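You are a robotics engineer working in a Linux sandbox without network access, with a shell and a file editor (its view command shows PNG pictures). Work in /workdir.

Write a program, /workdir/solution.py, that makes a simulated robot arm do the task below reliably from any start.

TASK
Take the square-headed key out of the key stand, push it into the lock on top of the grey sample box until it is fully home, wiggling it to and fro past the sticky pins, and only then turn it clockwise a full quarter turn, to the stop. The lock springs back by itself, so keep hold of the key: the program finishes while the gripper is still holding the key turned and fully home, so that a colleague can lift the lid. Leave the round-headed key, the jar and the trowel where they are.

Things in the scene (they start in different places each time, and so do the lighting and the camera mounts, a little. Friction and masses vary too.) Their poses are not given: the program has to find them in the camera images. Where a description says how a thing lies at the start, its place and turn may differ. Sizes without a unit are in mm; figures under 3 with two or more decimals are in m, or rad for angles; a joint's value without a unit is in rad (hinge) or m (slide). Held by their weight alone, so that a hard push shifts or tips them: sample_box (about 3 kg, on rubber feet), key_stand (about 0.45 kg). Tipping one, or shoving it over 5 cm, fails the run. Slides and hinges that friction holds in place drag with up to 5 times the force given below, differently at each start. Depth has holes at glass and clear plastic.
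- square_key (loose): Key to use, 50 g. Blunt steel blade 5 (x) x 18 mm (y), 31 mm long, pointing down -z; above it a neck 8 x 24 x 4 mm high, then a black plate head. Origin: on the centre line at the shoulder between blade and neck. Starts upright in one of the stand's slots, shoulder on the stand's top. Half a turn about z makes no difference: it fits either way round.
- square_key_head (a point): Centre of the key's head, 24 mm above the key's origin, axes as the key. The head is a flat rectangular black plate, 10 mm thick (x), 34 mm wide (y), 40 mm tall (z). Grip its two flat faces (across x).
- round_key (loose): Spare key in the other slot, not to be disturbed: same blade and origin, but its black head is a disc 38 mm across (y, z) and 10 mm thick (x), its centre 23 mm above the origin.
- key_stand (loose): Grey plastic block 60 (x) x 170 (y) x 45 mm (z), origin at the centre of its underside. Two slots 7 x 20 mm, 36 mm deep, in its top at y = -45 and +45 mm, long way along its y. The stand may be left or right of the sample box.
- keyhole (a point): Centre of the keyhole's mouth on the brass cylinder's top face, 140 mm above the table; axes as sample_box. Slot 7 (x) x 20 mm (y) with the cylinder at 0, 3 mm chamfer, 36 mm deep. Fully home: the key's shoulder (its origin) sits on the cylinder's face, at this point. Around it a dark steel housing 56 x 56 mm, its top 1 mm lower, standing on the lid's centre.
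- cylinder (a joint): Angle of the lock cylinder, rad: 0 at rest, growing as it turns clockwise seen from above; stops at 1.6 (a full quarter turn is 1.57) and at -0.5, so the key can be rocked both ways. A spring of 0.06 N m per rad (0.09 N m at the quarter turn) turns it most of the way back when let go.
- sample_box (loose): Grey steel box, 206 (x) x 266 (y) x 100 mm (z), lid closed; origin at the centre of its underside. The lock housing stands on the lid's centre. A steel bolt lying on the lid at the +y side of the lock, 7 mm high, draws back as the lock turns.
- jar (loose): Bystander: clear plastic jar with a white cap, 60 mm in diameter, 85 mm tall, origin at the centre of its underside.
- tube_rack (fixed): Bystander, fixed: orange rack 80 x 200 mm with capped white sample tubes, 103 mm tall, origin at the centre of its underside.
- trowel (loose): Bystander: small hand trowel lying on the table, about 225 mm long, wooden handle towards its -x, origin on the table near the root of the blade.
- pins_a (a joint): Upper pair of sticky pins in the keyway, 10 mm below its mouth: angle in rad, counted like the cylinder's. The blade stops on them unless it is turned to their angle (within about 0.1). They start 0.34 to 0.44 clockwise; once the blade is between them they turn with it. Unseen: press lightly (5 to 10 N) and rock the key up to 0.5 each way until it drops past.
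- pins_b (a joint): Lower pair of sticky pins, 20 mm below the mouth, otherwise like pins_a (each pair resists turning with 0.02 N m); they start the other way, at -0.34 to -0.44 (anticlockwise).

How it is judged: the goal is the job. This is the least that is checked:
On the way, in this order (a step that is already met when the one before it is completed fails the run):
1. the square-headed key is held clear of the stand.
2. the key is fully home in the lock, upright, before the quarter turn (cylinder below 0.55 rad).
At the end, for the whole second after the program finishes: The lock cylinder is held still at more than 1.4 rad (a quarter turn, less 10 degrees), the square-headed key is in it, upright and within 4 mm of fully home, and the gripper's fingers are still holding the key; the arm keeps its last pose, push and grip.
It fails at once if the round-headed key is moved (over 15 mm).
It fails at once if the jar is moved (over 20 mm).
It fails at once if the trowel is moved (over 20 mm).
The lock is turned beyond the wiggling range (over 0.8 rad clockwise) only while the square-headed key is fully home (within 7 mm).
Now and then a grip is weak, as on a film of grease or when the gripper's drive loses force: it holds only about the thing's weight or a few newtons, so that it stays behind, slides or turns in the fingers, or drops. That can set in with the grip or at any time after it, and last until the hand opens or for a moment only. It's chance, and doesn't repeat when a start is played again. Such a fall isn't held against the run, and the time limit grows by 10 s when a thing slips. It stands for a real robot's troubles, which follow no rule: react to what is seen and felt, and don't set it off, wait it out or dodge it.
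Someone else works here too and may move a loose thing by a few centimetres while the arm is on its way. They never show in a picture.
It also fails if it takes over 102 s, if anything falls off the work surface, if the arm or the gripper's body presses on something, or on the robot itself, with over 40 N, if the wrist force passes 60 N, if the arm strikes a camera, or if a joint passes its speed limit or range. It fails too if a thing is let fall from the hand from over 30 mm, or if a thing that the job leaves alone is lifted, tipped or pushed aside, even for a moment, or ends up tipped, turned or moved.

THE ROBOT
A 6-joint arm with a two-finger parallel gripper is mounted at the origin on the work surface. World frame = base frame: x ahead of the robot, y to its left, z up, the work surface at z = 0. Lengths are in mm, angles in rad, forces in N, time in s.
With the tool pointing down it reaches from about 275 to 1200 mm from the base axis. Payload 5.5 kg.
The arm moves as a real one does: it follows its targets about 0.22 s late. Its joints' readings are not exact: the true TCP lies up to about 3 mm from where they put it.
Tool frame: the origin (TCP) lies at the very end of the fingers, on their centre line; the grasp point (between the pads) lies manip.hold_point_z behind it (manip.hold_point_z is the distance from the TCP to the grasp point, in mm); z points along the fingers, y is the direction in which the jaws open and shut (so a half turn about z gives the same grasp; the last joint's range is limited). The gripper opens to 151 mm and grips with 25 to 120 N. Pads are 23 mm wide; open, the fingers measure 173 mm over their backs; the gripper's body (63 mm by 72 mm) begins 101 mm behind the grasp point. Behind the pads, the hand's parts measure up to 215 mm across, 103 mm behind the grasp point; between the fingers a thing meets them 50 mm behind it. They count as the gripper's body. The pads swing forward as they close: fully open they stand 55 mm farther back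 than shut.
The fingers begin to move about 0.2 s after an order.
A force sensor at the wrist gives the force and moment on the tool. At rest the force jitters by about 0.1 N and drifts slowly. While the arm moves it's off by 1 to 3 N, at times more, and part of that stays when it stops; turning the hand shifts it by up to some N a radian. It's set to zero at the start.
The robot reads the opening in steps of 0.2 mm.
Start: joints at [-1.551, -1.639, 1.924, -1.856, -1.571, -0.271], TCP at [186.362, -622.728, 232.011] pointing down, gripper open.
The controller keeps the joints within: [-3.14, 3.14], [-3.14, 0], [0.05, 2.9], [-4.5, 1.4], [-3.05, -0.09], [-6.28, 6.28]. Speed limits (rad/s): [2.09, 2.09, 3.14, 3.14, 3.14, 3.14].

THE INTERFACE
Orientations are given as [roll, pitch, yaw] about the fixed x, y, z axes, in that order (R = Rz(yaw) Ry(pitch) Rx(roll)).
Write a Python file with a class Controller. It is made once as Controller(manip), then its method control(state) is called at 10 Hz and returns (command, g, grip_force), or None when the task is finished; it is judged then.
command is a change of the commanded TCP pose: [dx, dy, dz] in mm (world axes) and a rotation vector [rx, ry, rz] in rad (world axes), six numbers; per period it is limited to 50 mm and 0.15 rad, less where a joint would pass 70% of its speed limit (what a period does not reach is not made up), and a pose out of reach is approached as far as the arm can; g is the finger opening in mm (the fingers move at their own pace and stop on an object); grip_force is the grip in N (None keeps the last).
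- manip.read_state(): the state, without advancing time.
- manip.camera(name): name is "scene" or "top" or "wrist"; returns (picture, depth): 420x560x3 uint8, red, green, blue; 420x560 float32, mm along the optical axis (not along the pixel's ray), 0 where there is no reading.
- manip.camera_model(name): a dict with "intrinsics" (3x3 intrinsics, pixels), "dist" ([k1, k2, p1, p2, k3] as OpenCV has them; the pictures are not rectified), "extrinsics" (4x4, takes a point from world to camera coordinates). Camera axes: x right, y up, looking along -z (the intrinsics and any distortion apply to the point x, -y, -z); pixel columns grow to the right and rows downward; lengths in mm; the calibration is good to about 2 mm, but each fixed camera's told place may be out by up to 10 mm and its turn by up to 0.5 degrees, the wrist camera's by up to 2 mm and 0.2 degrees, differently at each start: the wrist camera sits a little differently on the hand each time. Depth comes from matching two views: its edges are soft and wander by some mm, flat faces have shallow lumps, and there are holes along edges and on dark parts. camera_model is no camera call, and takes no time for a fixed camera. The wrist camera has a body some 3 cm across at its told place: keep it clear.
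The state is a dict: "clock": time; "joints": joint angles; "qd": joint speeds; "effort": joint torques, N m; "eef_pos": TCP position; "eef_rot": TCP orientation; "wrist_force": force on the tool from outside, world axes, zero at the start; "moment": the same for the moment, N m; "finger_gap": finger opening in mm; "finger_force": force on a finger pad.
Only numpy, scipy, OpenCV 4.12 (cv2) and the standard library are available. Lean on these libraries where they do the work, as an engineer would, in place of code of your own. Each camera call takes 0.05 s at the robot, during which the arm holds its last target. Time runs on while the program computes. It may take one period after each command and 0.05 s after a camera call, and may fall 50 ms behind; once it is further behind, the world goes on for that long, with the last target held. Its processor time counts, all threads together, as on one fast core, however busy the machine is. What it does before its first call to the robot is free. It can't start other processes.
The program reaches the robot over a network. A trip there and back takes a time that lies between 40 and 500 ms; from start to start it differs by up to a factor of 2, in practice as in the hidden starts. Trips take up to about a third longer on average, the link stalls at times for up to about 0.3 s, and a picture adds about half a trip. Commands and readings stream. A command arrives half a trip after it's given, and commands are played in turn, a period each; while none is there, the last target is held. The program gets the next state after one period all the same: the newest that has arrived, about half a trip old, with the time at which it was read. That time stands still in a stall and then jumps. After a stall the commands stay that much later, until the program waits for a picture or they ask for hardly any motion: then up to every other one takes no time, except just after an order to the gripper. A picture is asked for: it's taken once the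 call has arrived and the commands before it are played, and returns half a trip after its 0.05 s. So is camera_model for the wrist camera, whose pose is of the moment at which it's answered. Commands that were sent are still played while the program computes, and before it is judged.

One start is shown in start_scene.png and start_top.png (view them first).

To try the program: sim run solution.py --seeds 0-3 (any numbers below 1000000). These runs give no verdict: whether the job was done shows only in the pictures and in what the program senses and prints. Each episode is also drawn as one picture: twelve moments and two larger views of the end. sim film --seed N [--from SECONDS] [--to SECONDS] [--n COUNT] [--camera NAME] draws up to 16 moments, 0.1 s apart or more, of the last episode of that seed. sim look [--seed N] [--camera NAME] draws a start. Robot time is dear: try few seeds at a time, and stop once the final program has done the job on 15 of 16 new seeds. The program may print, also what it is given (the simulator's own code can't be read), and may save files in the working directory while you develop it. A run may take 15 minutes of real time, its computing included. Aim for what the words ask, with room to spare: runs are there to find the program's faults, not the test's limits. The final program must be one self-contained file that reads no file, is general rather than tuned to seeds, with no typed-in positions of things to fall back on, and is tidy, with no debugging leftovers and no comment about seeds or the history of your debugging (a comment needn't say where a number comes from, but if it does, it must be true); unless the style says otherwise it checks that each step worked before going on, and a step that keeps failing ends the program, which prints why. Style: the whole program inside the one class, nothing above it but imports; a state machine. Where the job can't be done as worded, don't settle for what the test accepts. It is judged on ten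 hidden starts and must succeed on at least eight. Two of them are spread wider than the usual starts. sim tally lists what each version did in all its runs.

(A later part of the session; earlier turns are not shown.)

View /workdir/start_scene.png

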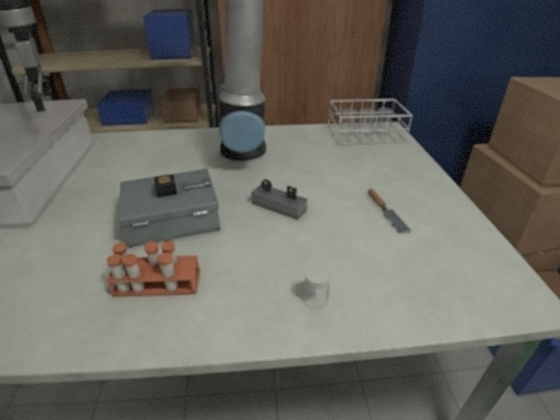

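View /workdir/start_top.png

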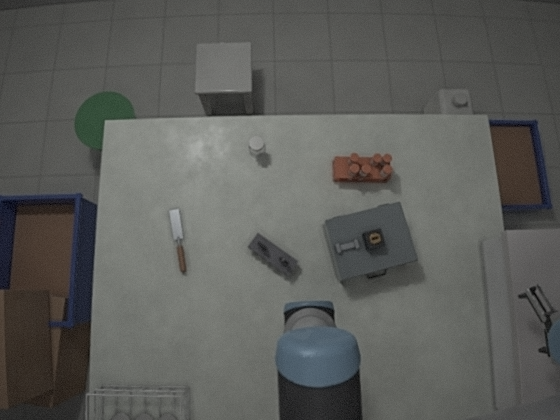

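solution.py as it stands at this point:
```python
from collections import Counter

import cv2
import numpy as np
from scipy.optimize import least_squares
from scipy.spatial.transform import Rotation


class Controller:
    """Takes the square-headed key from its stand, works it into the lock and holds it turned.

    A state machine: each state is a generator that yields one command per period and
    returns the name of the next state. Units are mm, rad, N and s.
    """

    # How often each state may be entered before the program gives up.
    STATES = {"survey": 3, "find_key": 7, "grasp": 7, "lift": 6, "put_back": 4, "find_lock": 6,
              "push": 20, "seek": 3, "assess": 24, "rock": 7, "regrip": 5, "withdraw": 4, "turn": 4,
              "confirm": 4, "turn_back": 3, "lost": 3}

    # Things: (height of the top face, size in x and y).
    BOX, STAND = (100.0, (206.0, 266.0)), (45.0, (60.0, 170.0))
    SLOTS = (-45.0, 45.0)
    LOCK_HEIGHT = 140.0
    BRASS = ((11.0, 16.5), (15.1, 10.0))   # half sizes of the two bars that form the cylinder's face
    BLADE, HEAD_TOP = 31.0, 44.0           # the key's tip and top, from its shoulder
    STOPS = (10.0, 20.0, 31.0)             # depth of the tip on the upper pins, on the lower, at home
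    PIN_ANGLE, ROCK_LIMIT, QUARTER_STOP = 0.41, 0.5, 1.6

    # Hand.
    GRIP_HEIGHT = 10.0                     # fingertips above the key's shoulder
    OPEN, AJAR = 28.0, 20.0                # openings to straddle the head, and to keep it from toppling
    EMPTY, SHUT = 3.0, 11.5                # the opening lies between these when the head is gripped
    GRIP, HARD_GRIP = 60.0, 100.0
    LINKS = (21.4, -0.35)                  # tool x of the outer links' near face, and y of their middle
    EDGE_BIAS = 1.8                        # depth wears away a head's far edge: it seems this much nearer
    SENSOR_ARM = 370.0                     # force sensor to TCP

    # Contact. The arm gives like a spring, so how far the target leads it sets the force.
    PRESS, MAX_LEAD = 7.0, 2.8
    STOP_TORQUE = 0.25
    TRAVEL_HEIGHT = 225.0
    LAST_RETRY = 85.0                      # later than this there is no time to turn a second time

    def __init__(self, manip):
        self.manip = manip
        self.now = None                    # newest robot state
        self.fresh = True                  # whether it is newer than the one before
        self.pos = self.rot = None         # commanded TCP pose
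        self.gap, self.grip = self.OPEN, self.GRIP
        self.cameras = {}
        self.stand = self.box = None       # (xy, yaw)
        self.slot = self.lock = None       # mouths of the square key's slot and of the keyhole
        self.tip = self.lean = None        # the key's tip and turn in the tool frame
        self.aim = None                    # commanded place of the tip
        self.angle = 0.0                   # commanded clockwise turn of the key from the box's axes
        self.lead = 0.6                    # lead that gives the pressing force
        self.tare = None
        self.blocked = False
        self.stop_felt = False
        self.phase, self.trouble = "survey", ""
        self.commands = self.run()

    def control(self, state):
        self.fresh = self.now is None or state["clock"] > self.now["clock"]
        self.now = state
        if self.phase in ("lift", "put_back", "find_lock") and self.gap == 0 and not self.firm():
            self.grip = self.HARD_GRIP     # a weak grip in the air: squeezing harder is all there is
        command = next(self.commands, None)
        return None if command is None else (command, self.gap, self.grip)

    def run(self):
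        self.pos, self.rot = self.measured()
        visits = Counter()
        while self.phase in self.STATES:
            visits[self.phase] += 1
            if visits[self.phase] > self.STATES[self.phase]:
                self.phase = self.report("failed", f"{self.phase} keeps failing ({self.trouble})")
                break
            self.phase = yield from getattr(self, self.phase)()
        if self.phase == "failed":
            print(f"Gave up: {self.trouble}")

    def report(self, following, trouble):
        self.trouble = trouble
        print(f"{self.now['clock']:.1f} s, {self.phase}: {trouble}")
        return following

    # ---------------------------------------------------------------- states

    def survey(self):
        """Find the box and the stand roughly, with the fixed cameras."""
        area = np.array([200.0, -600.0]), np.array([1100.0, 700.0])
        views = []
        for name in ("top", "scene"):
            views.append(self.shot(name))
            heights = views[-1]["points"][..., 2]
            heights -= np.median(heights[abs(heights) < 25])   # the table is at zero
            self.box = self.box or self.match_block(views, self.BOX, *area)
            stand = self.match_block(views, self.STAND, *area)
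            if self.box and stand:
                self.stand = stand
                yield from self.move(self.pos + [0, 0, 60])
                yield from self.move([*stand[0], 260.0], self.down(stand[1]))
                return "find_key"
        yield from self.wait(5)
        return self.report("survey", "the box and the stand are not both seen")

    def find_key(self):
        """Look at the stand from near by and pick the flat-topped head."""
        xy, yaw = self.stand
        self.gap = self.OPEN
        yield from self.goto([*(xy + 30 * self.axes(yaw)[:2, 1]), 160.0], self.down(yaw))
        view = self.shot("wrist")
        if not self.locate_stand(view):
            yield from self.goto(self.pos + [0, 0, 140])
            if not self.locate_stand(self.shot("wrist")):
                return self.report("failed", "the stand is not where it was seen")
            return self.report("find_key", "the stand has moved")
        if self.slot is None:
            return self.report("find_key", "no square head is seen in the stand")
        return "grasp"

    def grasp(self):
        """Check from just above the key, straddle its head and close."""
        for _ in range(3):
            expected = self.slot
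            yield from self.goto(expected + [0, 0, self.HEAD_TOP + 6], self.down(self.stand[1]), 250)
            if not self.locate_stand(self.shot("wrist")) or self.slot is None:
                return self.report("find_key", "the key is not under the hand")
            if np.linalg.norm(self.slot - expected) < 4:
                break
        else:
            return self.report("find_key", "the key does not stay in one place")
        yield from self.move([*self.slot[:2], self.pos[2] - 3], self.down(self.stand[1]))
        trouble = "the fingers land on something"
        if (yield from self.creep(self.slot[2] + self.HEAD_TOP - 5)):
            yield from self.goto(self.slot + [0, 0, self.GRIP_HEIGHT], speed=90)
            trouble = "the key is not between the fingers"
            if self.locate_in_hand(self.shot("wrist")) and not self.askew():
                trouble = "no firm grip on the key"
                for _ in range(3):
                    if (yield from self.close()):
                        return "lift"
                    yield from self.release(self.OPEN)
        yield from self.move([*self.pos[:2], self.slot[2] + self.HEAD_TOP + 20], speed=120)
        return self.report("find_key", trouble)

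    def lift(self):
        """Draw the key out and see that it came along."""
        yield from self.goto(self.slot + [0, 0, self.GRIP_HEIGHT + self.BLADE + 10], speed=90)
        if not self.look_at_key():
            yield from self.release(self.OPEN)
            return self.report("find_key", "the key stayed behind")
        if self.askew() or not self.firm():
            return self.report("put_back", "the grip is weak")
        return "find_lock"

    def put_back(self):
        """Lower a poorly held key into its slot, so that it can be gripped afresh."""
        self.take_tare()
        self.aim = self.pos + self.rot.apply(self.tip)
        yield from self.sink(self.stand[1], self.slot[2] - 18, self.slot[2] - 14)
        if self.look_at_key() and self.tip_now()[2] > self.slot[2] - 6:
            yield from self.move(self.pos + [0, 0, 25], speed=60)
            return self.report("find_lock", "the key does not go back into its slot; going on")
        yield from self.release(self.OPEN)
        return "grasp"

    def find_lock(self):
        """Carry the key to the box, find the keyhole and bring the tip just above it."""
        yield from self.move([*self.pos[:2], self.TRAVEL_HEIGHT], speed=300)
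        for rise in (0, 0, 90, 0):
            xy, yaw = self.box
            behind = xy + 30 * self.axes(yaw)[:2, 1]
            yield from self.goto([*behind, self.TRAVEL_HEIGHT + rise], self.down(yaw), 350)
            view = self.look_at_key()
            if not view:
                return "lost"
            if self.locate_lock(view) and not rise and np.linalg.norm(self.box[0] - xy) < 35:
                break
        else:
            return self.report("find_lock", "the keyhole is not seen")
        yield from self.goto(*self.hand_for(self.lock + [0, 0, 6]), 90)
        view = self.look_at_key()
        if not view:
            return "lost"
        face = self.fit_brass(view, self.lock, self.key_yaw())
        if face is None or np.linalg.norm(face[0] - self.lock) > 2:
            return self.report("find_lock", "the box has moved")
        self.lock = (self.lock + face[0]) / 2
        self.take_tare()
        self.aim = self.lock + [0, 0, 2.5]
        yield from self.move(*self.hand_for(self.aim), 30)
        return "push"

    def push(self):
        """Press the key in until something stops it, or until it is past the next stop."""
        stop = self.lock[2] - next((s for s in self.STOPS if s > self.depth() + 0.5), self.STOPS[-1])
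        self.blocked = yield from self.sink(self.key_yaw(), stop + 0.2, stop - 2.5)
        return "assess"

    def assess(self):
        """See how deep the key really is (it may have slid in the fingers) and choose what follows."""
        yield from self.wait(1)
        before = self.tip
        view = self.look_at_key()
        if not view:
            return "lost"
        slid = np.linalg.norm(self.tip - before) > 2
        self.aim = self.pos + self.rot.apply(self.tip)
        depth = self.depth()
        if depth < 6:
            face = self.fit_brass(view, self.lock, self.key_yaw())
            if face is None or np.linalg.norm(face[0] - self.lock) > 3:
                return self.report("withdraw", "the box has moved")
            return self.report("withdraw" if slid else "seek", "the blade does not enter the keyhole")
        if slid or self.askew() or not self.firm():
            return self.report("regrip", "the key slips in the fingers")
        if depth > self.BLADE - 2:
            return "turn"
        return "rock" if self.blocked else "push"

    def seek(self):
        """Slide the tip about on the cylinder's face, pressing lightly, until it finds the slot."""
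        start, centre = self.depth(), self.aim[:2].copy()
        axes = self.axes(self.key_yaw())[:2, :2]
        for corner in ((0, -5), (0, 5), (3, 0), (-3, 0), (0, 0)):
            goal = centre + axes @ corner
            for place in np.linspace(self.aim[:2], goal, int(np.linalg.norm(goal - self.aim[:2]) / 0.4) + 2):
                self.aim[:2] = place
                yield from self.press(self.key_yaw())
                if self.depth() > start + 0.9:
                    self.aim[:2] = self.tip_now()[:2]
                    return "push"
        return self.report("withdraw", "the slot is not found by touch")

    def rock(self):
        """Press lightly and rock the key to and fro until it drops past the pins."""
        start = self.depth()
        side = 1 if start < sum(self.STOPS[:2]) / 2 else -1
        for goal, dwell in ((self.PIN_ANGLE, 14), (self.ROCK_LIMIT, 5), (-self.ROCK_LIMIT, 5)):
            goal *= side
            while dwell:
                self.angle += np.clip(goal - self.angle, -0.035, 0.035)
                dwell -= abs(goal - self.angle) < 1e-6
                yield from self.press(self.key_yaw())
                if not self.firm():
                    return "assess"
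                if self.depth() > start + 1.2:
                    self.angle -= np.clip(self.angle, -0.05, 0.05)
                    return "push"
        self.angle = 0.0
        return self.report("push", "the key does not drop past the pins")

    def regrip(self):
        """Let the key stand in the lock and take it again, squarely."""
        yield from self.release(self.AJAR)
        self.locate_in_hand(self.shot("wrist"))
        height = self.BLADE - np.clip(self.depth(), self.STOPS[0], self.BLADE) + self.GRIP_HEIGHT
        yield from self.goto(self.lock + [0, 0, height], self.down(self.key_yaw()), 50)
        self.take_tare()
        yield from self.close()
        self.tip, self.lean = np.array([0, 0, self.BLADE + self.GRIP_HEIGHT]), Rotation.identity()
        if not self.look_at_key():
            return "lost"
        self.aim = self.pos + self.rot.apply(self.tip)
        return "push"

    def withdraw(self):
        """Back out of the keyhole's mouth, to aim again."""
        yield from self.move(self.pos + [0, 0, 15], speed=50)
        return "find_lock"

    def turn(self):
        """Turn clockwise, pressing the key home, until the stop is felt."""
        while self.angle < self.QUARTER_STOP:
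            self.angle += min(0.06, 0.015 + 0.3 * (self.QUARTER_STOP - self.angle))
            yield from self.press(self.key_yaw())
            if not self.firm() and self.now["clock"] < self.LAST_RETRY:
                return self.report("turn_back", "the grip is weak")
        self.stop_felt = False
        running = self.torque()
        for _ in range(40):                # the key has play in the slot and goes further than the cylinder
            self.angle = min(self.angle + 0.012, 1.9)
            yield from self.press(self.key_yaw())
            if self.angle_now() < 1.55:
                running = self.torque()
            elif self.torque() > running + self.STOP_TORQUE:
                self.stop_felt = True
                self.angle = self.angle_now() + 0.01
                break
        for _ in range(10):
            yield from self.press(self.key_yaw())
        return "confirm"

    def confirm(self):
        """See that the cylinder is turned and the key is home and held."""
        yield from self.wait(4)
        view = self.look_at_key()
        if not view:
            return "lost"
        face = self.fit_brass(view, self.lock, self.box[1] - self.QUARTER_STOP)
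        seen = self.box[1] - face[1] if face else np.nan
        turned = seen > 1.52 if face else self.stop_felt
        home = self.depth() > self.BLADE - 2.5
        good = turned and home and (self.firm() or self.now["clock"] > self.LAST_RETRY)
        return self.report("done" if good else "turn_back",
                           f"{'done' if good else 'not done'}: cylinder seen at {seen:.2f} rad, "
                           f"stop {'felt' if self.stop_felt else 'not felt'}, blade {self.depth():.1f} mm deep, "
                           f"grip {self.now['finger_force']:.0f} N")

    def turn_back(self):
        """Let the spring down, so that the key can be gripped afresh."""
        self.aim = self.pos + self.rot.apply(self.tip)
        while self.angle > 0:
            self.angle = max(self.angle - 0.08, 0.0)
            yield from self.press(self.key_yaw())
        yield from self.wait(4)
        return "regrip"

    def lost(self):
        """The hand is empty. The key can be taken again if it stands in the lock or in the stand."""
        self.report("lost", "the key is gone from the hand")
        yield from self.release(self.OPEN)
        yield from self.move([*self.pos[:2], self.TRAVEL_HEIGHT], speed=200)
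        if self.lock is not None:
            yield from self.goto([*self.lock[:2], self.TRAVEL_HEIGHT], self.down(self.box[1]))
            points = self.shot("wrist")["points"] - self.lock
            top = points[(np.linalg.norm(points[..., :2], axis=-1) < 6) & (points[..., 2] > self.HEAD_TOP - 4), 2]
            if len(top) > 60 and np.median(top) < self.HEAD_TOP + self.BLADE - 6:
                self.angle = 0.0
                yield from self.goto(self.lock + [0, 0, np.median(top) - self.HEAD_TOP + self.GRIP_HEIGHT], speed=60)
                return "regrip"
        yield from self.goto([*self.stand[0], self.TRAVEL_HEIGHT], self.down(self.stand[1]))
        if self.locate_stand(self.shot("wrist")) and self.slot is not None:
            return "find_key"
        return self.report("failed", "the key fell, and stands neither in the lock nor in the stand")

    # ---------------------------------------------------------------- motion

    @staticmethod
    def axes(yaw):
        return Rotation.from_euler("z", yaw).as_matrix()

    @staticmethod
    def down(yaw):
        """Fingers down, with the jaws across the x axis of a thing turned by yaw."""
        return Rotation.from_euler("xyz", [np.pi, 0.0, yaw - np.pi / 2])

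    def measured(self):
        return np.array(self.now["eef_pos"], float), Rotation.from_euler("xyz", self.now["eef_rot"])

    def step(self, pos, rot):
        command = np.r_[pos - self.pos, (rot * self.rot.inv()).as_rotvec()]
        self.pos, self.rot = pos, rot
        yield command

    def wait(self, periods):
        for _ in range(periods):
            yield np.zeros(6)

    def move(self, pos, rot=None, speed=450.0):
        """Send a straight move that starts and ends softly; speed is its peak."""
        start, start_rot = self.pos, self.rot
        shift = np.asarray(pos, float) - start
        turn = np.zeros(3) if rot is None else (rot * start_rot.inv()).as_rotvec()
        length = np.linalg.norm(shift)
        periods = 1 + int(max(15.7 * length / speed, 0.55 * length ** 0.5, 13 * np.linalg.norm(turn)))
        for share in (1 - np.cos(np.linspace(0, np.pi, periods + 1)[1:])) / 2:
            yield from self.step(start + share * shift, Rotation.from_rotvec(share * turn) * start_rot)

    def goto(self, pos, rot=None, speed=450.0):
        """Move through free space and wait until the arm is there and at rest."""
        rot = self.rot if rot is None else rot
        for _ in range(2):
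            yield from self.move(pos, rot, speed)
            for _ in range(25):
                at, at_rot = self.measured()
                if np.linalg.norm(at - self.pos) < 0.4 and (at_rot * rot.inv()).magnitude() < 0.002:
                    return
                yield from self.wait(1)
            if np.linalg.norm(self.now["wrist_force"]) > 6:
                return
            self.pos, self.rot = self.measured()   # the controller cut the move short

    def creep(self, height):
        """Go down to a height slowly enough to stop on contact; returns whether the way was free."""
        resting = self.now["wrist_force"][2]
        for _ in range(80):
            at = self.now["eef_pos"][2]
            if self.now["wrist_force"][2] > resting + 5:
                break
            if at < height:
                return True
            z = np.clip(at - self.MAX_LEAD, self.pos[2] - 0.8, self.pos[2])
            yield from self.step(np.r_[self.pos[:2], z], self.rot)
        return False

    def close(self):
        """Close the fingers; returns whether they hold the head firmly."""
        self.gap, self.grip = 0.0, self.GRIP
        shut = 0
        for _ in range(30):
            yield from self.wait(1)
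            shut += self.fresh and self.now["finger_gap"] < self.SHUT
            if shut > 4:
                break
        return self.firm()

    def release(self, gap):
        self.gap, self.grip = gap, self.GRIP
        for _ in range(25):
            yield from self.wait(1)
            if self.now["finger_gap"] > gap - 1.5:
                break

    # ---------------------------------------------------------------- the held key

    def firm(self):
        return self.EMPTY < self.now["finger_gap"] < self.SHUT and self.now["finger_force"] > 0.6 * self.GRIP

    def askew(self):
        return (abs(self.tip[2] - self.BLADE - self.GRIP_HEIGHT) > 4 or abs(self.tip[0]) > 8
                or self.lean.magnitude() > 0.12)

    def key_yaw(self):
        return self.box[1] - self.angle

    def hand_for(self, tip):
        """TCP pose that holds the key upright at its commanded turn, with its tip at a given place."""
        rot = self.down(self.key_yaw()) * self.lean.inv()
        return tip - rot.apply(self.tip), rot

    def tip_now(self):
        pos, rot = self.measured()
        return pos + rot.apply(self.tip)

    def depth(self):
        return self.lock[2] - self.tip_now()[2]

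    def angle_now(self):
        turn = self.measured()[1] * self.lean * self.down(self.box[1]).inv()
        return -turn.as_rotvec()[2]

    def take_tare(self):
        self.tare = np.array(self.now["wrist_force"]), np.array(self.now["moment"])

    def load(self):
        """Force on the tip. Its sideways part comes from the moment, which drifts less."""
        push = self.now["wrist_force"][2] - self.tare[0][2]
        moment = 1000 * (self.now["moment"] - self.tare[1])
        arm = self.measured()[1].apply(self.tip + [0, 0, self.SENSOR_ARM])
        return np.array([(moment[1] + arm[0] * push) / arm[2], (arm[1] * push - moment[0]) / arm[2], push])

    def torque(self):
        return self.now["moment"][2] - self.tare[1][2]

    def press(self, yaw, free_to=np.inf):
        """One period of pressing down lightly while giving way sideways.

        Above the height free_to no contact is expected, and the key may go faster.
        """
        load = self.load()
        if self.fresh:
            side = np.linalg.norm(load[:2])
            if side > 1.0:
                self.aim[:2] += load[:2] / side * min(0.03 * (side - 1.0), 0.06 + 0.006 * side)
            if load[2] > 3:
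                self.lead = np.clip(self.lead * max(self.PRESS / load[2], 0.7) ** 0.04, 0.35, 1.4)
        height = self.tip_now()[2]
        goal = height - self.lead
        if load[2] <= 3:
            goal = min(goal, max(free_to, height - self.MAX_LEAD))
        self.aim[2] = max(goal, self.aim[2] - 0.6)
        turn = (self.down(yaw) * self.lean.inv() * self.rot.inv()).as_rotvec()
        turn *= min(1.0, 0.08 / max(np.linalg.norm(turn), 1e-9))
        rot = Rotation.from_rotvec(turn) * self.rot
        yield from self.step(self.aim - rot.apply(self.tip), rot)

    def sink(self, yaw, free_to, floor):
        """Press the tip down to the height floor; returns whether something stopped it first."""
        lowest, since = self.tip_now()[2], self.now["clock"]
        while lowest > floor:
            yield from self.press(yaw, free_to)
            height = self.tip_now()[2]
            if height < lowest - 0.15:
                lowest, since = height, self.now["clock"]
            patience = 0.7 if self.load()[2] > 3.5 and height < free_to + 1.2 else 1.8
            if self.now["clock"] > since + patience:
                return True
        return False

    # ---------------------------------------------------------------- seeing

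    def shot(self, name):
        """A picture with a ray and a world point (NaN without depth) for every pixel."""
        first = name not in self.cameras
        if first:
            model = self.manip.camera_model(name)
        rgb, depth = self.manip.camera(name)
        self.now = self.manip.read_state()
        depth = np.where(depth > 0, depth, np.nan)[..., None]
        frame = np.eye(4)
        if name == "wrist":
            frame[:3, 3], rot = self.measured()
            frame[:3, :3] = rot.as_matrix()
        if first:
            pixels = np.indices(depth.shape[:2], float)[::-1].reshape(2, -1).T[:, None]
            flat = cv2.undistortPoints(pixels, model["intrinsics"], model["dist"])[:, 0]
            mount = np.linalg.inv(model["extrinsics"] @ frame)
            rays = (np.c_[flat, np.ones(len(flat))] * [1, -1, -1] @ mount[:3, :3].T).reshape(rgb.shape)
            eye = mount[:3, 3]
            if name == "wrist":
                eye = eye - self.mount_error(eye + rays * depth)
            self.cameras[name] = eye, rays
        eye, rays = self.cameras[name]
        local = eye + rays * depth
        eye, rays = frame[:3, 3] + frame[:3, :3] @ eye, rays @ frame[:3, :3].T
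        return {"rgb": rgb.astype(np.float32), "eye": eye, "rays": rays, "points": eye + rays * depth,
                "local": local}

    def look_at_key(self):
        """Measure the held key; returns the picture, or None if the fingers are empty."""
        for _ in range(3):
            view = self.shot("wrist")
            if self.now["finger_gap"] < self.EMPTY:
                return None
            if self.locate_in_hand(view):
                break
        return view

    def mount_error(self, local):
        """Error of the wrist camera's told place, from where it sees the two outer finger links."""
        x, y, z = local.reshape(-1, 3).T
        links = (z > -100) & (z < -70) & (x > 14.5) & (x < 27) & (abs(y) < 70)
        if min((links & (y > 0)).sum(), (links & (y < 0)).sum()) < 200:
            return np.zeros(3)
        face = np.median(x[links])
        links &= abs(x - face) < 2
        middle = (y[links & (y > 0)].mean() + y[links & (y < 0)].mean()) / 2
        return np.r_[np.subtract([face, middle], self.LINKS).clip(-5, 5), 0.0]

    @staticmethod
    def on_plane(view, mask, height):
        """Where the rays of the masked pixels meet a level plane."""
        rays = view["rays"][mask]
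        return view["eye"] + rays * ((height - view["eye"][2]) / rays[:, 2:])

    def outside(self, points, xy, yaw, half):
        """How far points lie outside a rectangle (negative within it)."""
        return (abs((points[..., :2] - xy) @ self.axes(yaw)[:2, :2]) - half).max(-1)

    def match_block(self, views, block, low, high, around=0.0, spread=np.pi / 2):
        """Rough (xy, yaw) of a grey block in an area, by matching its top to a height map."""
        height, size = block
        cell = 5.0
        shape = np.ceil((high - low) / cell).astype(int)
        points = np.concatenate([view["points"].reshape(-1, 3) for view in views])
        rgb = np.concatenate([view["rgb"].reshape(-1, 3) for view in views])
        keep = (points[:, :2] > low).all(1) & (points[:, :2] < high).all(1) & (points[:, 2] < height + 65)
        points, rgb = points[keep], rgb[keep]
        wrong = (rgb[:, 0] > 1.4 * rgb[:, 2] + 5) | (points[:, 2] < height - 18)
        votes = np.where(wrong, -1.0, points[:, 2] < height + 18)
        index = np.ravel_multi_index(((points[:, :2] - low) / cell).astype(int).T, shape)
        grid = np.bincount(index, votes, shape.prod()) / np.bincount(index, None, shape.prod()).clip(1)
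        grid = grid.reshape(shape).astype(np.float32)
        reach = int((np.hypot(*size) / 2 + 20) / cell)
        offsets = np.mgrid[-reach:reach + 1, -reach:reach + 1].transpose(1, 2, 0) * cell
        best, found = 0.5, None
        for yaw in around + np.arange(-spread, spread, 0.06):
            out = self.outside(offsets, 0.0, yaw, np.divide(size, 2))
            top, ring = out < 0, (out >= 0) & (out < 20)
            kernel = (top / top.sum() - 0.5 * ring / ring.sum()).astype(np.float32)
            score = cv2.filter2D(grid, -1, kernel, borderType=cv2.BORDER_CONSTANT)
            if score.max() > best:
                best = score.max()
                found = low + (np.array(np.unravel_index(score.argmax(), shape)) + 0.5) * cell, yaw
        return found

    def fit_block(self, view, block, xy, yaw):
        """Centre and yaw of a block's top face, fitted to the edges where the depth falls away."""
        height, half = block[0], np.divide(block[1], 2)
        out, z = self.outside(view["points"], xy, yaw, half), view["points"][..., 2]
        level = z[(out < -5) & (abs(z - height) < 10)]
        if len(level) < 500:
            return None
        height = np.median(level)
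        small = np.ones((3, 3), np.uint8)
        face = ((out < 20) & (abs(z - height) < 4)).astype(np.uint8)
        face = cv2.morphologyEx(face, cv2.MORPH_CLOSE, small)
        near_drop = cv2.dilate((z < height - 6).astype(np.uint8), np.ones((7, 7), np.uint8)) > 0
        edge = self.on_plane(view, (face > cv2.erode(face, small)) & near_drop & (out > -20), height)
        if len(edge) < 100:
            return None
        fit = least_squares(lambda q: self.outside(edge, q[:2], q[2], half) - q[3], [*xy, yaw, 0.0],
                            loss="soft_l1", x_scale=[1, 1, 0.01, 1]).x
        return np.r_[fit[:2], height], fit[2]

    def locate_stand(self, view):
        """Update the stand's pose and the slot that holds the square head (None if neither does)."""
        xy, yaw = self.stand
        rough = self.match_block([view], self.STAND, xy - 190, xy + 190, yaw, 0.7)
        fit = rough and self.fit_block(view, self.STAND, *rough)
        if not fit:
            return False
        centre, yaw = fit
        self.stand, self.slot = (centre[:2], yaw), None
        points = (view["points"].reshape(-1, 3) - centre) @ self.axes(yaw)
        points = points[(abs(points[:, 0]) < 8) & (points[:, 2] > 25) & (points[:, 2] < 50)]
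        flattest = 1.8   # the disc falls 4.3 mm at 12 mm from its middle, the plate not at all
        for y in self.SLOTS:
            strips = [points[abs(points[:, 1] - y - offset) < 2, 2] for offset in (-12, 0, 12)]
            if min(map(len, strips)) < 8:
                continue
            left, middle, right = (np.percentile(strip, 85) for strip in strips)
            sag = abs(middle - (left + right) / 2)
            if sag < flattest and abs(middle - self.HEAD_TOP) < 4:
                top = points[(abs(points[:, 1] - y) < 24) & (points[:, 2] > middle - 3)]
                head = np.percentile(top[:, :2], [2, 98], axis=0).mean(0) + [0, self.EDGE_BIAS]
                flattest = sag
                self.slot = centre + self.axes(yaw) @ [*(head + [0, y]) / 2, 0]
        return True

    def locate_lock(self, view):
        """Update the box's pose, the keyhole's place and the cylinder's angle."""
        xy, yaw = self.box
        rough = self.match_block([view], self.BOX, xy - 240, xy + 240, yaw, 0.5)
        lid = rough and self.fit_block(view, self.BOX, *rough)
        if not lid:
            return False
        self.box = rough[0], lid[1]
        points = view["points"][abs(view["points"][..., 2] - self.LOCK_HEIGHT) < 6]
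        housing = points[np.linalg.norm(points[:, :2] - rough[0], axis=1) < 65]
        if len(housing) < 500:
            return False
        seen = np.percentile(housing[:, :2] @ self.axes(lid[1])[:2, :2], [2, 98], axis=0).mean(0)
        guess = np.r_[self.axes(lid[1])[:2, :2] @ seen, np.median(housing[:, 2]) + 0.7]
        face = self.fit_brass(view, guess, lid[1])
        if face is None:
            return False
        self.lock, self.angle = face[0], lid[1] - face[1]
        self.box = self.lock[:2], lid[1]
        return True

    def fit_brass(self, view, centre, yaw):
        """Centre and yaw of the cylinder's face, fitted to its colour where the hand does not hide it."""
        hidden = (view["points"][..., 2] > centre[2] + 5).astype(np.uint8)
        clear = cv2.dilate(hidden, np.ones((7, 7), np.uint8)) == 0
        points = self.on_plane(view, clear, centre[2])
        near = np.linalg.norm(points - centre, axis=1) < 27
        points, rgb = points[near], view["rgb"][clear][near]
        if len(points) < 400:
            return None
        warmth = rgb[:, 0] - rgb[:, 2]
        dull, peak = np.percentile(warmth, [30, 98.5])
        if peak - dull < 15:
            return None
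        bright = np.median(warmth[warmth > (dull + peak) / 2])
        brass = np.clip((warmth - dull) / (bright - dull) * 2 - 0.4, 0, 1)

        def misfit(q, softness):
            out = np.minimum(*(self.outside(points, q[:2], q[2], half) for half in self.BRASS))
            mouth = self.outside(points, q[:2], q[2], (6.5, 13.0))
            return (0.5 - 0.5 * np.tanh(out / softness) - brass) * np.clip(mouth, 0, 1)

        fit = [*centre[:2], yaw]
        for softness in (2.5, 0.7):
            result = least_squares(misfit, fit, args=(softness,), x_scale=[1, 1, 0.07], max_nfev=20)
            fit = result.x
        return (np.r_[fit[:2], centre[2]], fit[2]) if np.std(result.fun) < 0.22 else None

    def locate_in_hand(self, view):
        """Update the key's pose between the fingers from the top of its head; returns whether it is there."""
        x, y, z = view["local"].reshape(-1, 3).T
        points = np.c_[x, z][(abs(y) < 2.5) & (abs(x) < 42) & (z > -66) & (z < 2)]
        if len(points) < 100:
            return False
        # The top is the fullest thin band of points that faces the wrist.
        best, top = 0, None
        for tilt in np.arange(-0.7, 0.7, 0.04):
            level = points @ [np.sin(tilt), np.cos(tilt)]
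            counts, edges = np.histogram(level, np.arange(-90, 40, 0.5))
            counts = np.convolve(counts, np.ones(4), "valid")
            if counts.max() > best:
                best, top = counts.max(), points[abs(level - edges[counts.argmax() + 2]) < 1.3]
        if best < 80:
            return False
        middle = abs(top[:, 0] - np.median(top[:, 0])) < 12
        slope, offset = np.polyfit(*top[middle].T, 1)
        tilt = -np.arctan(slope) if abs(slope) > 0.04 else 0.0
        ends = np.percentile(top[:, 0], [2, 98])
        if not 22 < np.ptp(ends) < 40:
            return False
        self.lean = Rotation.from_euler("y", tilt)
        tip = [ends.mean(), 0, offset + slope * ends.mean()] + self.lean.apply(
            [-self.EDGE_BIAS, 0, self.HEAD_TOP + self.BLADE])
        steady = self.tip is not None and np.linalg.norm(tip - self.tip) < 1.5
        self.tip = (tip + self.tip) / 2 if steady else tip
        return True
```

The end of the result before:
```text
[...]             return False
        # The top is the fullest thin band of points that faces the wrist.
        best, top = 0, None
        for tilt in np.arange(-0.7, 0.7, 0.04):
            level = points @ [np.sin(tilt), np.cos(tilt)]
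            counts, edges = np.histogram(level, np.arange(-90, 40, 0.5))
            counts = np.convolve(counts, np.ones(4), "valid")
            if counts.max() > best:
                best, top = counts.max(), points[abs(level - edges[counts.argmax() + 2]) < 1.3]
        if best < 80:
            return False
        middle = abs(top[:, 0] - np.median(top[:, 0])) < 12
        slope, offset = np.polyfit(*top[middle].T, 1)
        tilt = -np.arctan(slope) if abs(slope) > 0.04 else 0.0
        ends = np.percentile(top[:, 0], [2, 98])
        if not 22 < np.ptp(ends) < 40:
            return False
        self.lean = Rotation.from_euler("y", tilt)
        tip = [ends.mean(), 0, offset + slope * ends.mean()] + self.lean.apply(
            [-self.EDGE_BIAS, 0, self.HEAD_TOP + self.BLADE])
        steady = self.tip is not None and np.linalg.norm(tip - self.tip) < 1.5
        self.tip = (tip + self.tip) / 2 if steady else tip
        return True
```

```bash
cd /workdir; python3 - <<'E'
s=open('solution.py').read()
def rep(a,b):
    global s
    assert s.count(a)==1,a
    s=s.replace(a,b)
rep('''    def report(self, following, trouble):
        self.trouble = trouble
        print(f"{self.now['clock']:.1f} s, {self.phase}: {trouble}")
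''','''    def report(self, following, news):
        """Print what happened and pass on the state that follows."""
        self.news = news
        print(f"{self.now['clock']:.1f} s, {self.phase}: {news}")
''')
s=s.replace("self.trouble","self.news")
rep('''        view = self.shot("wrist")
        if not self.locate_stand(view):
''','''        if not self.locate_stand(self.shot("wrist")):
''')
rep('''        self.gap = self.OPEN
        yield from self.goto([*(xy''','''        yield from self.goto([*(xy''')
rep('''        self.tare = None
        self.blocked = False
''','''        self.tare = None                   # force and moment with nothing touching the key
        self.blocked = False               # whether the last push ended against something
''')
rep("    TRAVEL_HEIGHT = 225.0\n","\n    TRAVEL_HEIGHT = 225.0\n")
rep("    STOP_TORQUE = 0.25\n","    STOP_TORQUE = 0.25                     # rise in N m that marks the cylinder's stop\n")
open('solution.py','w').write(s)
E
sim run solution.py --seeds 100-107
```

```text
seed 100: ran (50.58 s, 0.7 s of it while the program computed)
  peaks (forces smoothed over 0.04 s; joint_speed as a share of its limit): {'wrist_N': 9.54, 'joint_speed': 0.35}
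  printed:
    49.2 s, confirm: done: cylinder seen at 1.60 rad, stop felt, blade 31.0 mm deep, grip 61 N
seed 101: ran (54.71 s, 0.78 s of it while the program computed)
  peaks (forces smoothed over 0.04 s; joint_speed as a share of its limit): {'wrist_N': 9.94, 'joint_speed': 0.47}
  printed:
    53.2 s, confirm: done: cylinder seen at 1.64 rad, stop felt, blade 30.7 mm deep, grip 61 N
seed 102: ran (48.51 s, 0.78 s of it while the program computed)
  peaks (forces smoothed over 0.04 s; joint_speed as a share of its limit): {'wrist_N': 11.88, 'joint_speed': 0.39}; upsets: ['sample_box was moved 26 mm at 16.6 s']
  printed:
    47.0 s, confirm: done: cylinder seen at 1.61 rad, stop felt, blade 30.6 mm deep, grip 61 N
seed 103: ran (57.38 s, 0.86 s of it while the program computed)
  peaks (forces smoothed over 0.04 s; joint_speed as a share of its limit): {'wrist_N': 9.67, 'joint_speed': 0.48}; upsets: ['sample_box was moved 18 mm at 19.3 s']
  printed:
    55.9 s, confirm: done: cylinder seen at 1.60 rad, stop felt, blade 30.9 mm deep, grip 61 N
seed 104: ran (52.68 s, 0.78 s of it while the program computed)
  peaks (forces smoothed over 0.04 s; joint_speed as a share of its limit): {'wrist_N': 9.21, 'joint_speed': 0.39}
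  printed:
    51.2 s, confirm: done: cylinder seen at 1.66 rad, stop felt, blade 30.8 mm deep, grip 61 N
seed 105: ran (54.81 s, 0.93 s of it while the program computed)
  peaks (forces smoothed over 0.04 s; joint_speed as a share of its limit): {'wrist_N': 10.9, 'joint_speed': 0.35}; upsets: ['sample_box was moved 29 mm at 19.8 s']
  printed:
    20.9 s, find_lock: the box has moved
    53.3 s, confirm: done: cylinder seen at 1.60 rad, stop felt, blade 30.5 mm deep, grip 61 N
seed 106: ran (57.05 s, 0.73 s of it while the program computed)
  peaks (forces smoothed over 0.04 s; joint_speed as a share of its limit): {'wrist_N': 9.93, 'joint_speed': 0.42}
  printed:
    55.5 s, confirm: done: cylinder seen at 1.56 rad, stop felt, blade 30.8 mm deep, grip 61 N
seed 107: ran (50.28 s, 0.77 s of it while the program computed)
  peaks (forces smoothed over 0.04 s; joint_speed as a share of its limit): {'wrist_N': 9.67, 'joint_speed': 0.37}
  printed:
    48.8 s, confirm: done: cylinder seen at 1.60 rad, stop felt, blade 30.9 mm deep, grip 61 N
seed 100 drawn, picture: /workdir/pics/film_31_100.png
seed 101 drawn, picture: /workdir/pics/film_31_101.png
seed 102 drawn, picture: /workdir/pics/film_31_102.png
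seed 103 drawn, picture: /workdir/pics/film_31_103.png
seed 104 drawn, picture: /workdir/pics/film_31_104.png
seed 105 drawn, picture: /workdir/pics/film_31_105.png
seed 106 drawn, picture: /workdir/pics/film_31_106.png
seed 107 drawn, picture: /workdir/pics/film_31_107.png
8 run
```

```bash
cd /workdir; sim run solution.py --seeds 108-115
```

View /workdir/pics/film_31_106.png

```text
seed 108: ran (46.01 s, 0.78 s of it while the program computed)
  peaks (forces smoothed over 0.04 s; joint_speed as a share of its limit): {'wrist_N': 9.73, 'joint_speed': 0.37}; upsets: ['sample_box was moved 27 mm at 16.5 s']
  printed:
    44.6 s, confirm: done: cylinder seen at 1.62 rad, stop felt, blade 30.4 mm deep, grip 61 N
seed 109: ran (55.03 s, 0.71 s of it while the program computed)
  peaks (forces smoothed over 0.04 s; joint_speed as a share of its limit): {'wrist_N': 9.91, 'joint_speed': 0.63}
  printed:
    53.5 s, confirm: done: cylinder seen at 1.63 rad, stop felt, blade 30.6 mm deep, grip 61 N
seed 110: ran (56.03 s, 0.77 s of it while the program computed)
  peaks (forces smoothed over 0.04 s; joint_speed as a share of its limit): {'wrist_N': 9.95, 'joint_speed': 0.5}
  printed:
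    54.5 s, confirm: done: cylinder seen at 1.65 rad, stop felt, blade 30.7 mm deep, grip 61 N
seed 111: ran (49.4 s, 0.78 s of it while the program computed)
  peaks (forces smoothed over 0.04 s; joint_speed as a share of its limit): {'wrist_N': 14.24, 'joint_speed': 0.32}
  printed:
    47.9 s, confirm: done: cylinder seen at 1.65 rad, stop felt, blade 30.1 mm deep, grip 61 N
seed 112: ran (51.79 s, 0.72 s of it while the program computed)
  peaks (forces smoothed over 0.04 s; joint_speed as a share of its limit): {'wrist_N': 9.59, 'joint_speed': 0.4}
  printed:
    50.3 s, confirm: done: cylinder seen at 1.60 rad, stop felt, blade 30.6 mm deep, grip 61 N
seed 113: ran (49.93 s, 0.75 s of it while the program computed)
  peaks (forces smoothed over 0.04 s; joint_speed as a share of its limit): {'wrist_N': 13.65, 'joint_speed': 0.39}
  printed:
    48.5 s, confirm: done: cylinder seen at 1.61 rad, stop felt, blade 30.5 mm deep, grip 61 N
seed 114: ran (49.88 s, 0.74 s of it while the program computed)
  peaks (forces smoothed over 0.04 s; joint_speed as a share of its limit): {'wrist_N': 9.76, 'joint_speed': 0.56}
  printed:
    48.4 s, confirm: done: cylinder seen at 1.59 rad, stop felt, blade 30.7 mm deep, grip 61 N
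seed 115: ran (47.46 s, 0.73 s of it while the program computed)
  peaks (forces smoothed over 0.04 s; joint_speed as a share of its limit): {'wrist_N': 9.1, 'joint_speed': 0.5}
  printed:
    46.0 s, confirm: done: cylinder seen at 1.62 rad, stop felt, blade 30.9 mm deep, grip 61 N
seed 108 drawn, picture: /workdir/pics/film_39_108.png
seed 109 drawn, picture: /workdir/pics/film_39_109.png
seed 110 drawn, picture: /workdir/pics/film_39_110.png
seed 111 drawn, picture: /workdir/pics/film_39_111.png
seed 112 drawn, picture: /workdir/pics/film_39_112.png
seed 113 drawn, picture: /workdir/pics/film_39_113.png
seed 114 drawn, picture: /workdir/pics/film_39_114.png
seed 115 drawn, picture: /workdir/pics/film_39_115.png
8 run
```

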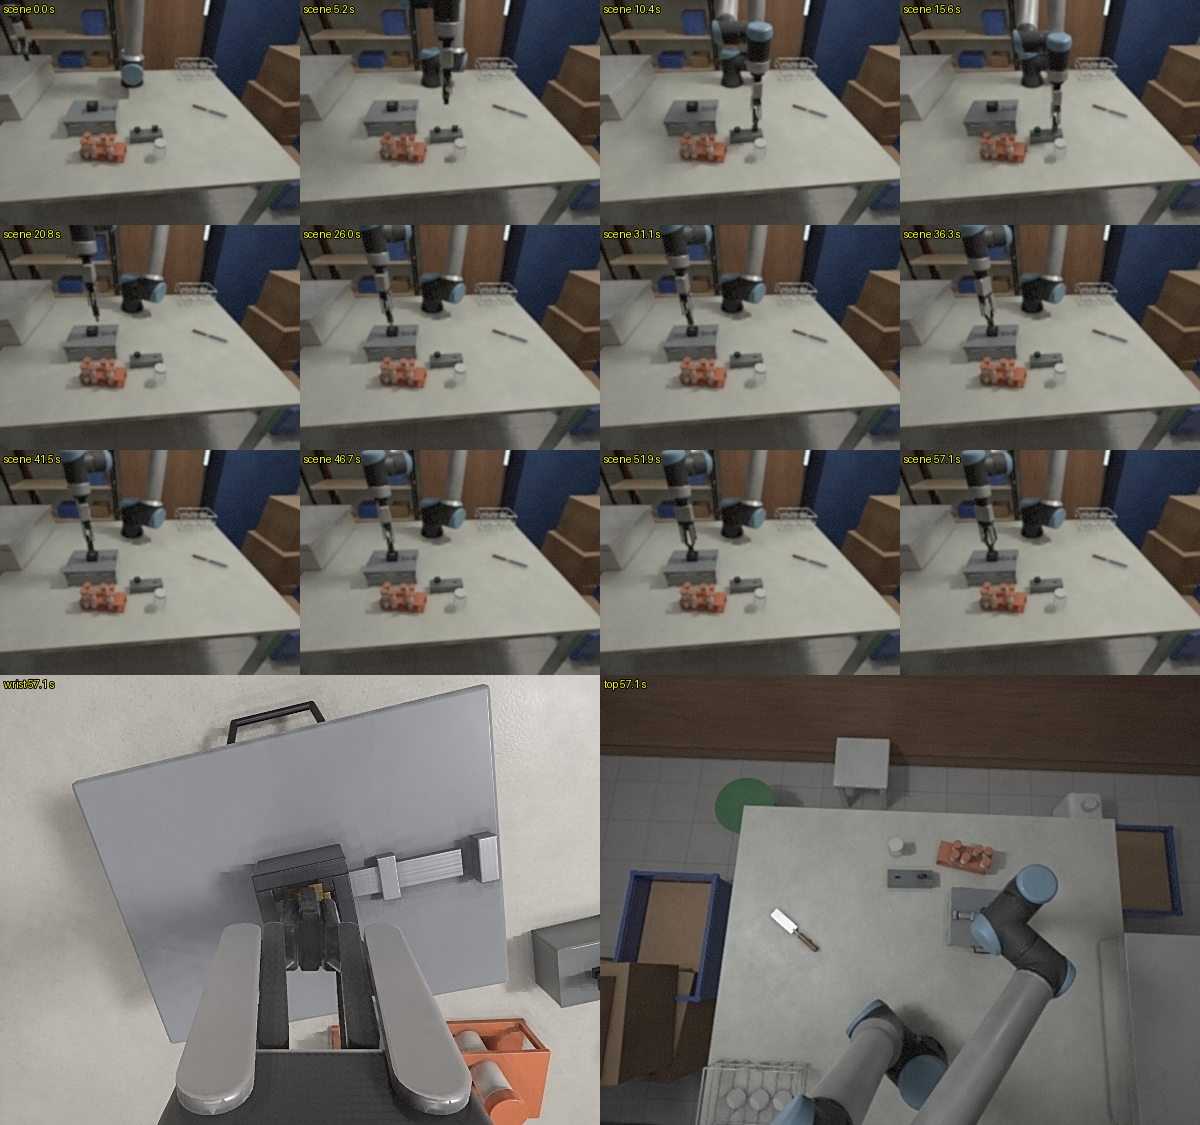

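```bash
cd /workdir; python3 -c "
import cv2,glob,numpy as np
F=sorted(glob.glob('pics/film_3[19]_1??.png'),key=lambda f:f[-7:])
I=[cv2.putText(cv2.imread(f)[780:1020,170:540].copy(),f[-7:-4],(4,20),0,.7,(0,255,255),2) for f in F]
cv2.imwrite('dev/o.png',np.vstack([np.hstack(I[i:i+4]) for i in range(0,16,4)]))"; sim tally; grep -n "print\|seed" solution.py
```

View /workdir/dev/o.png

```text
version 1, dev/probe.py: 1 runs, on seeds 0; peak wrist force 0 N, highest fall 0 mm, largest shift of a thing to be left alone 0 mm
version 2, dev/probe2.py: 2 runs, on seeds 0,6; peak wrist force 2 N, highest fall 0 mm, largest shift of a thing to be left alone 0 mm
version 3, dev/run.py: 1 runs, on seeds 0; peak wrist force 60 N, highest fall 0 mm, largest shift of a thing to be left alone 0 mm
version 4, dev/run.py: 1 runs, on seeds 0; peak wrist force 11 N, highest fall 0 mm, largest shift of a thing to be left alone 0 mm
version 5, dev/run.py: 2 runs, on seeds 0-1; peak wrist force 14 N, highest fall 0 mm, largest shift of a thing to be left alone 0 mm
version 6, dev/run.py: 1 runs, on seeds 0; peak wrist force 12 N, highest fall 0 mm, largest shift of a thing to be left alone 0 mm
version 7, dev/run.py: 4 runs, on seeds 0-3; peak wrist force 12 N, highest fall 0 mm, largest shift of a thing to be left alone 0 mm
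version 8, dev/run.py: 8 runs, on seeds 4-11; peak wrist force 28 N, highest fall 9 mm, largest shift of a thing to be left alone 0 mm
version 9, dev/run.py: 1 runs, on seeds 12; peak wrist force 10 N, highest fall 0 mm, largest shift of a thing to be left alone 0 mm
version 10, dev/run.py: 1 runs, on seeds 13; peak wrist force 11 N, highest fall 0 mm, largest shift of a thing to be left alone 2 mm
version 11, dev/run.py: 1 runs, on seeds 14; peak wrist force 23 N, highest fall 0 mm, largest shift of a thing to be left alone 0 mm
version 12, solution.py as it stands: 16 runs, on seeds 100-115; peak wrist force 14 N, highest fall 0 mm, largest shift of a thing to be left alone 0 mm
83:            print(f"Gave up: {self.news}")
88:        print(f"{self.now['clock']:.1f} s, {self.phase}: {news}")
```

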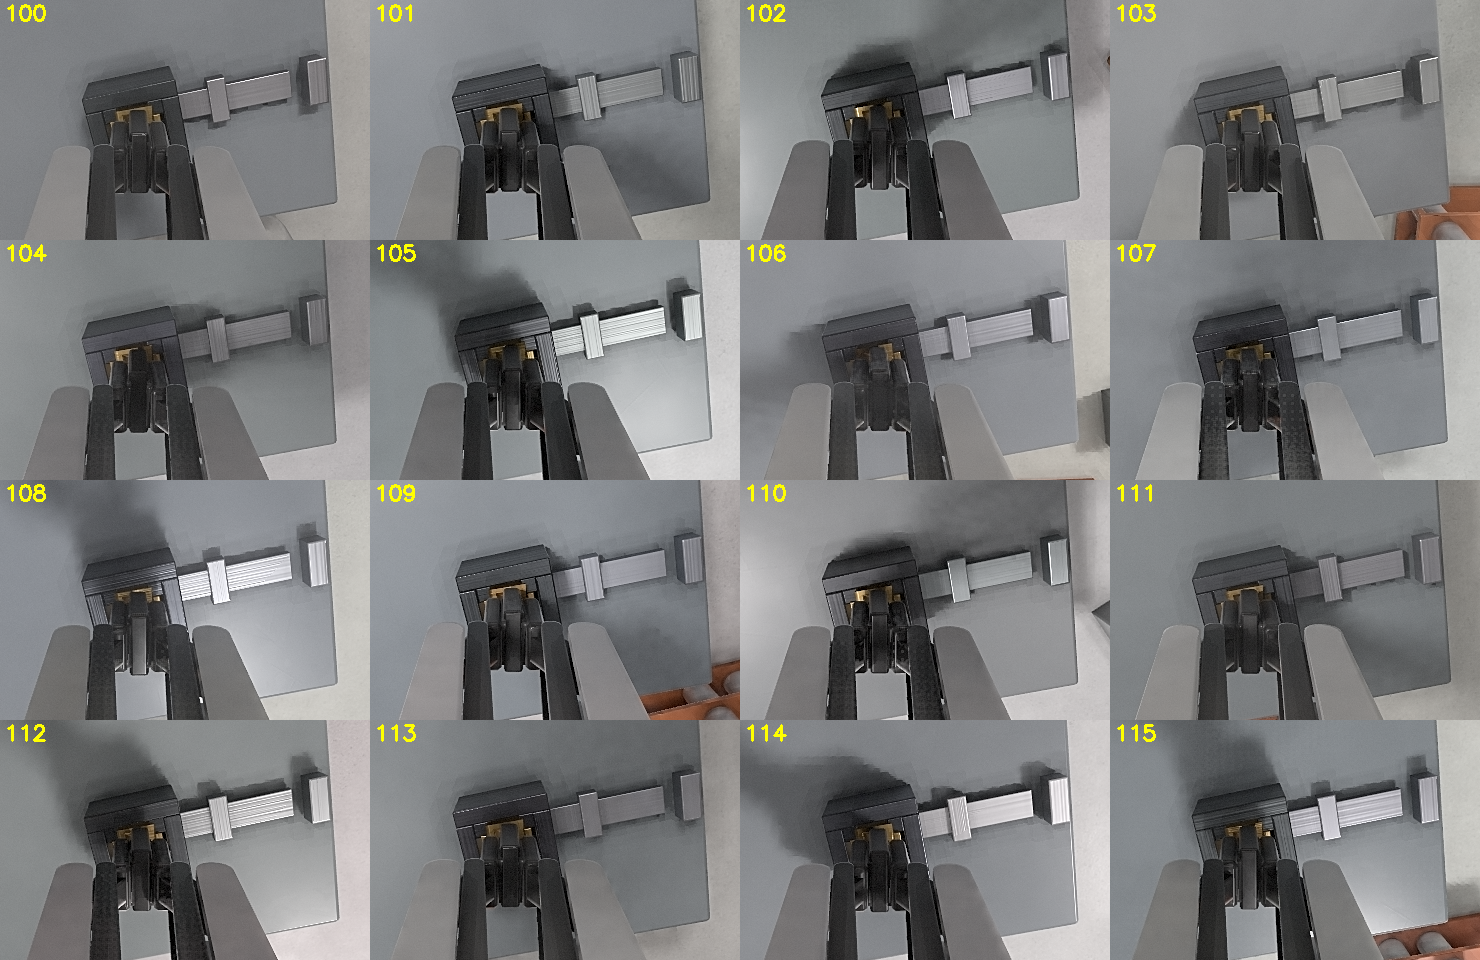

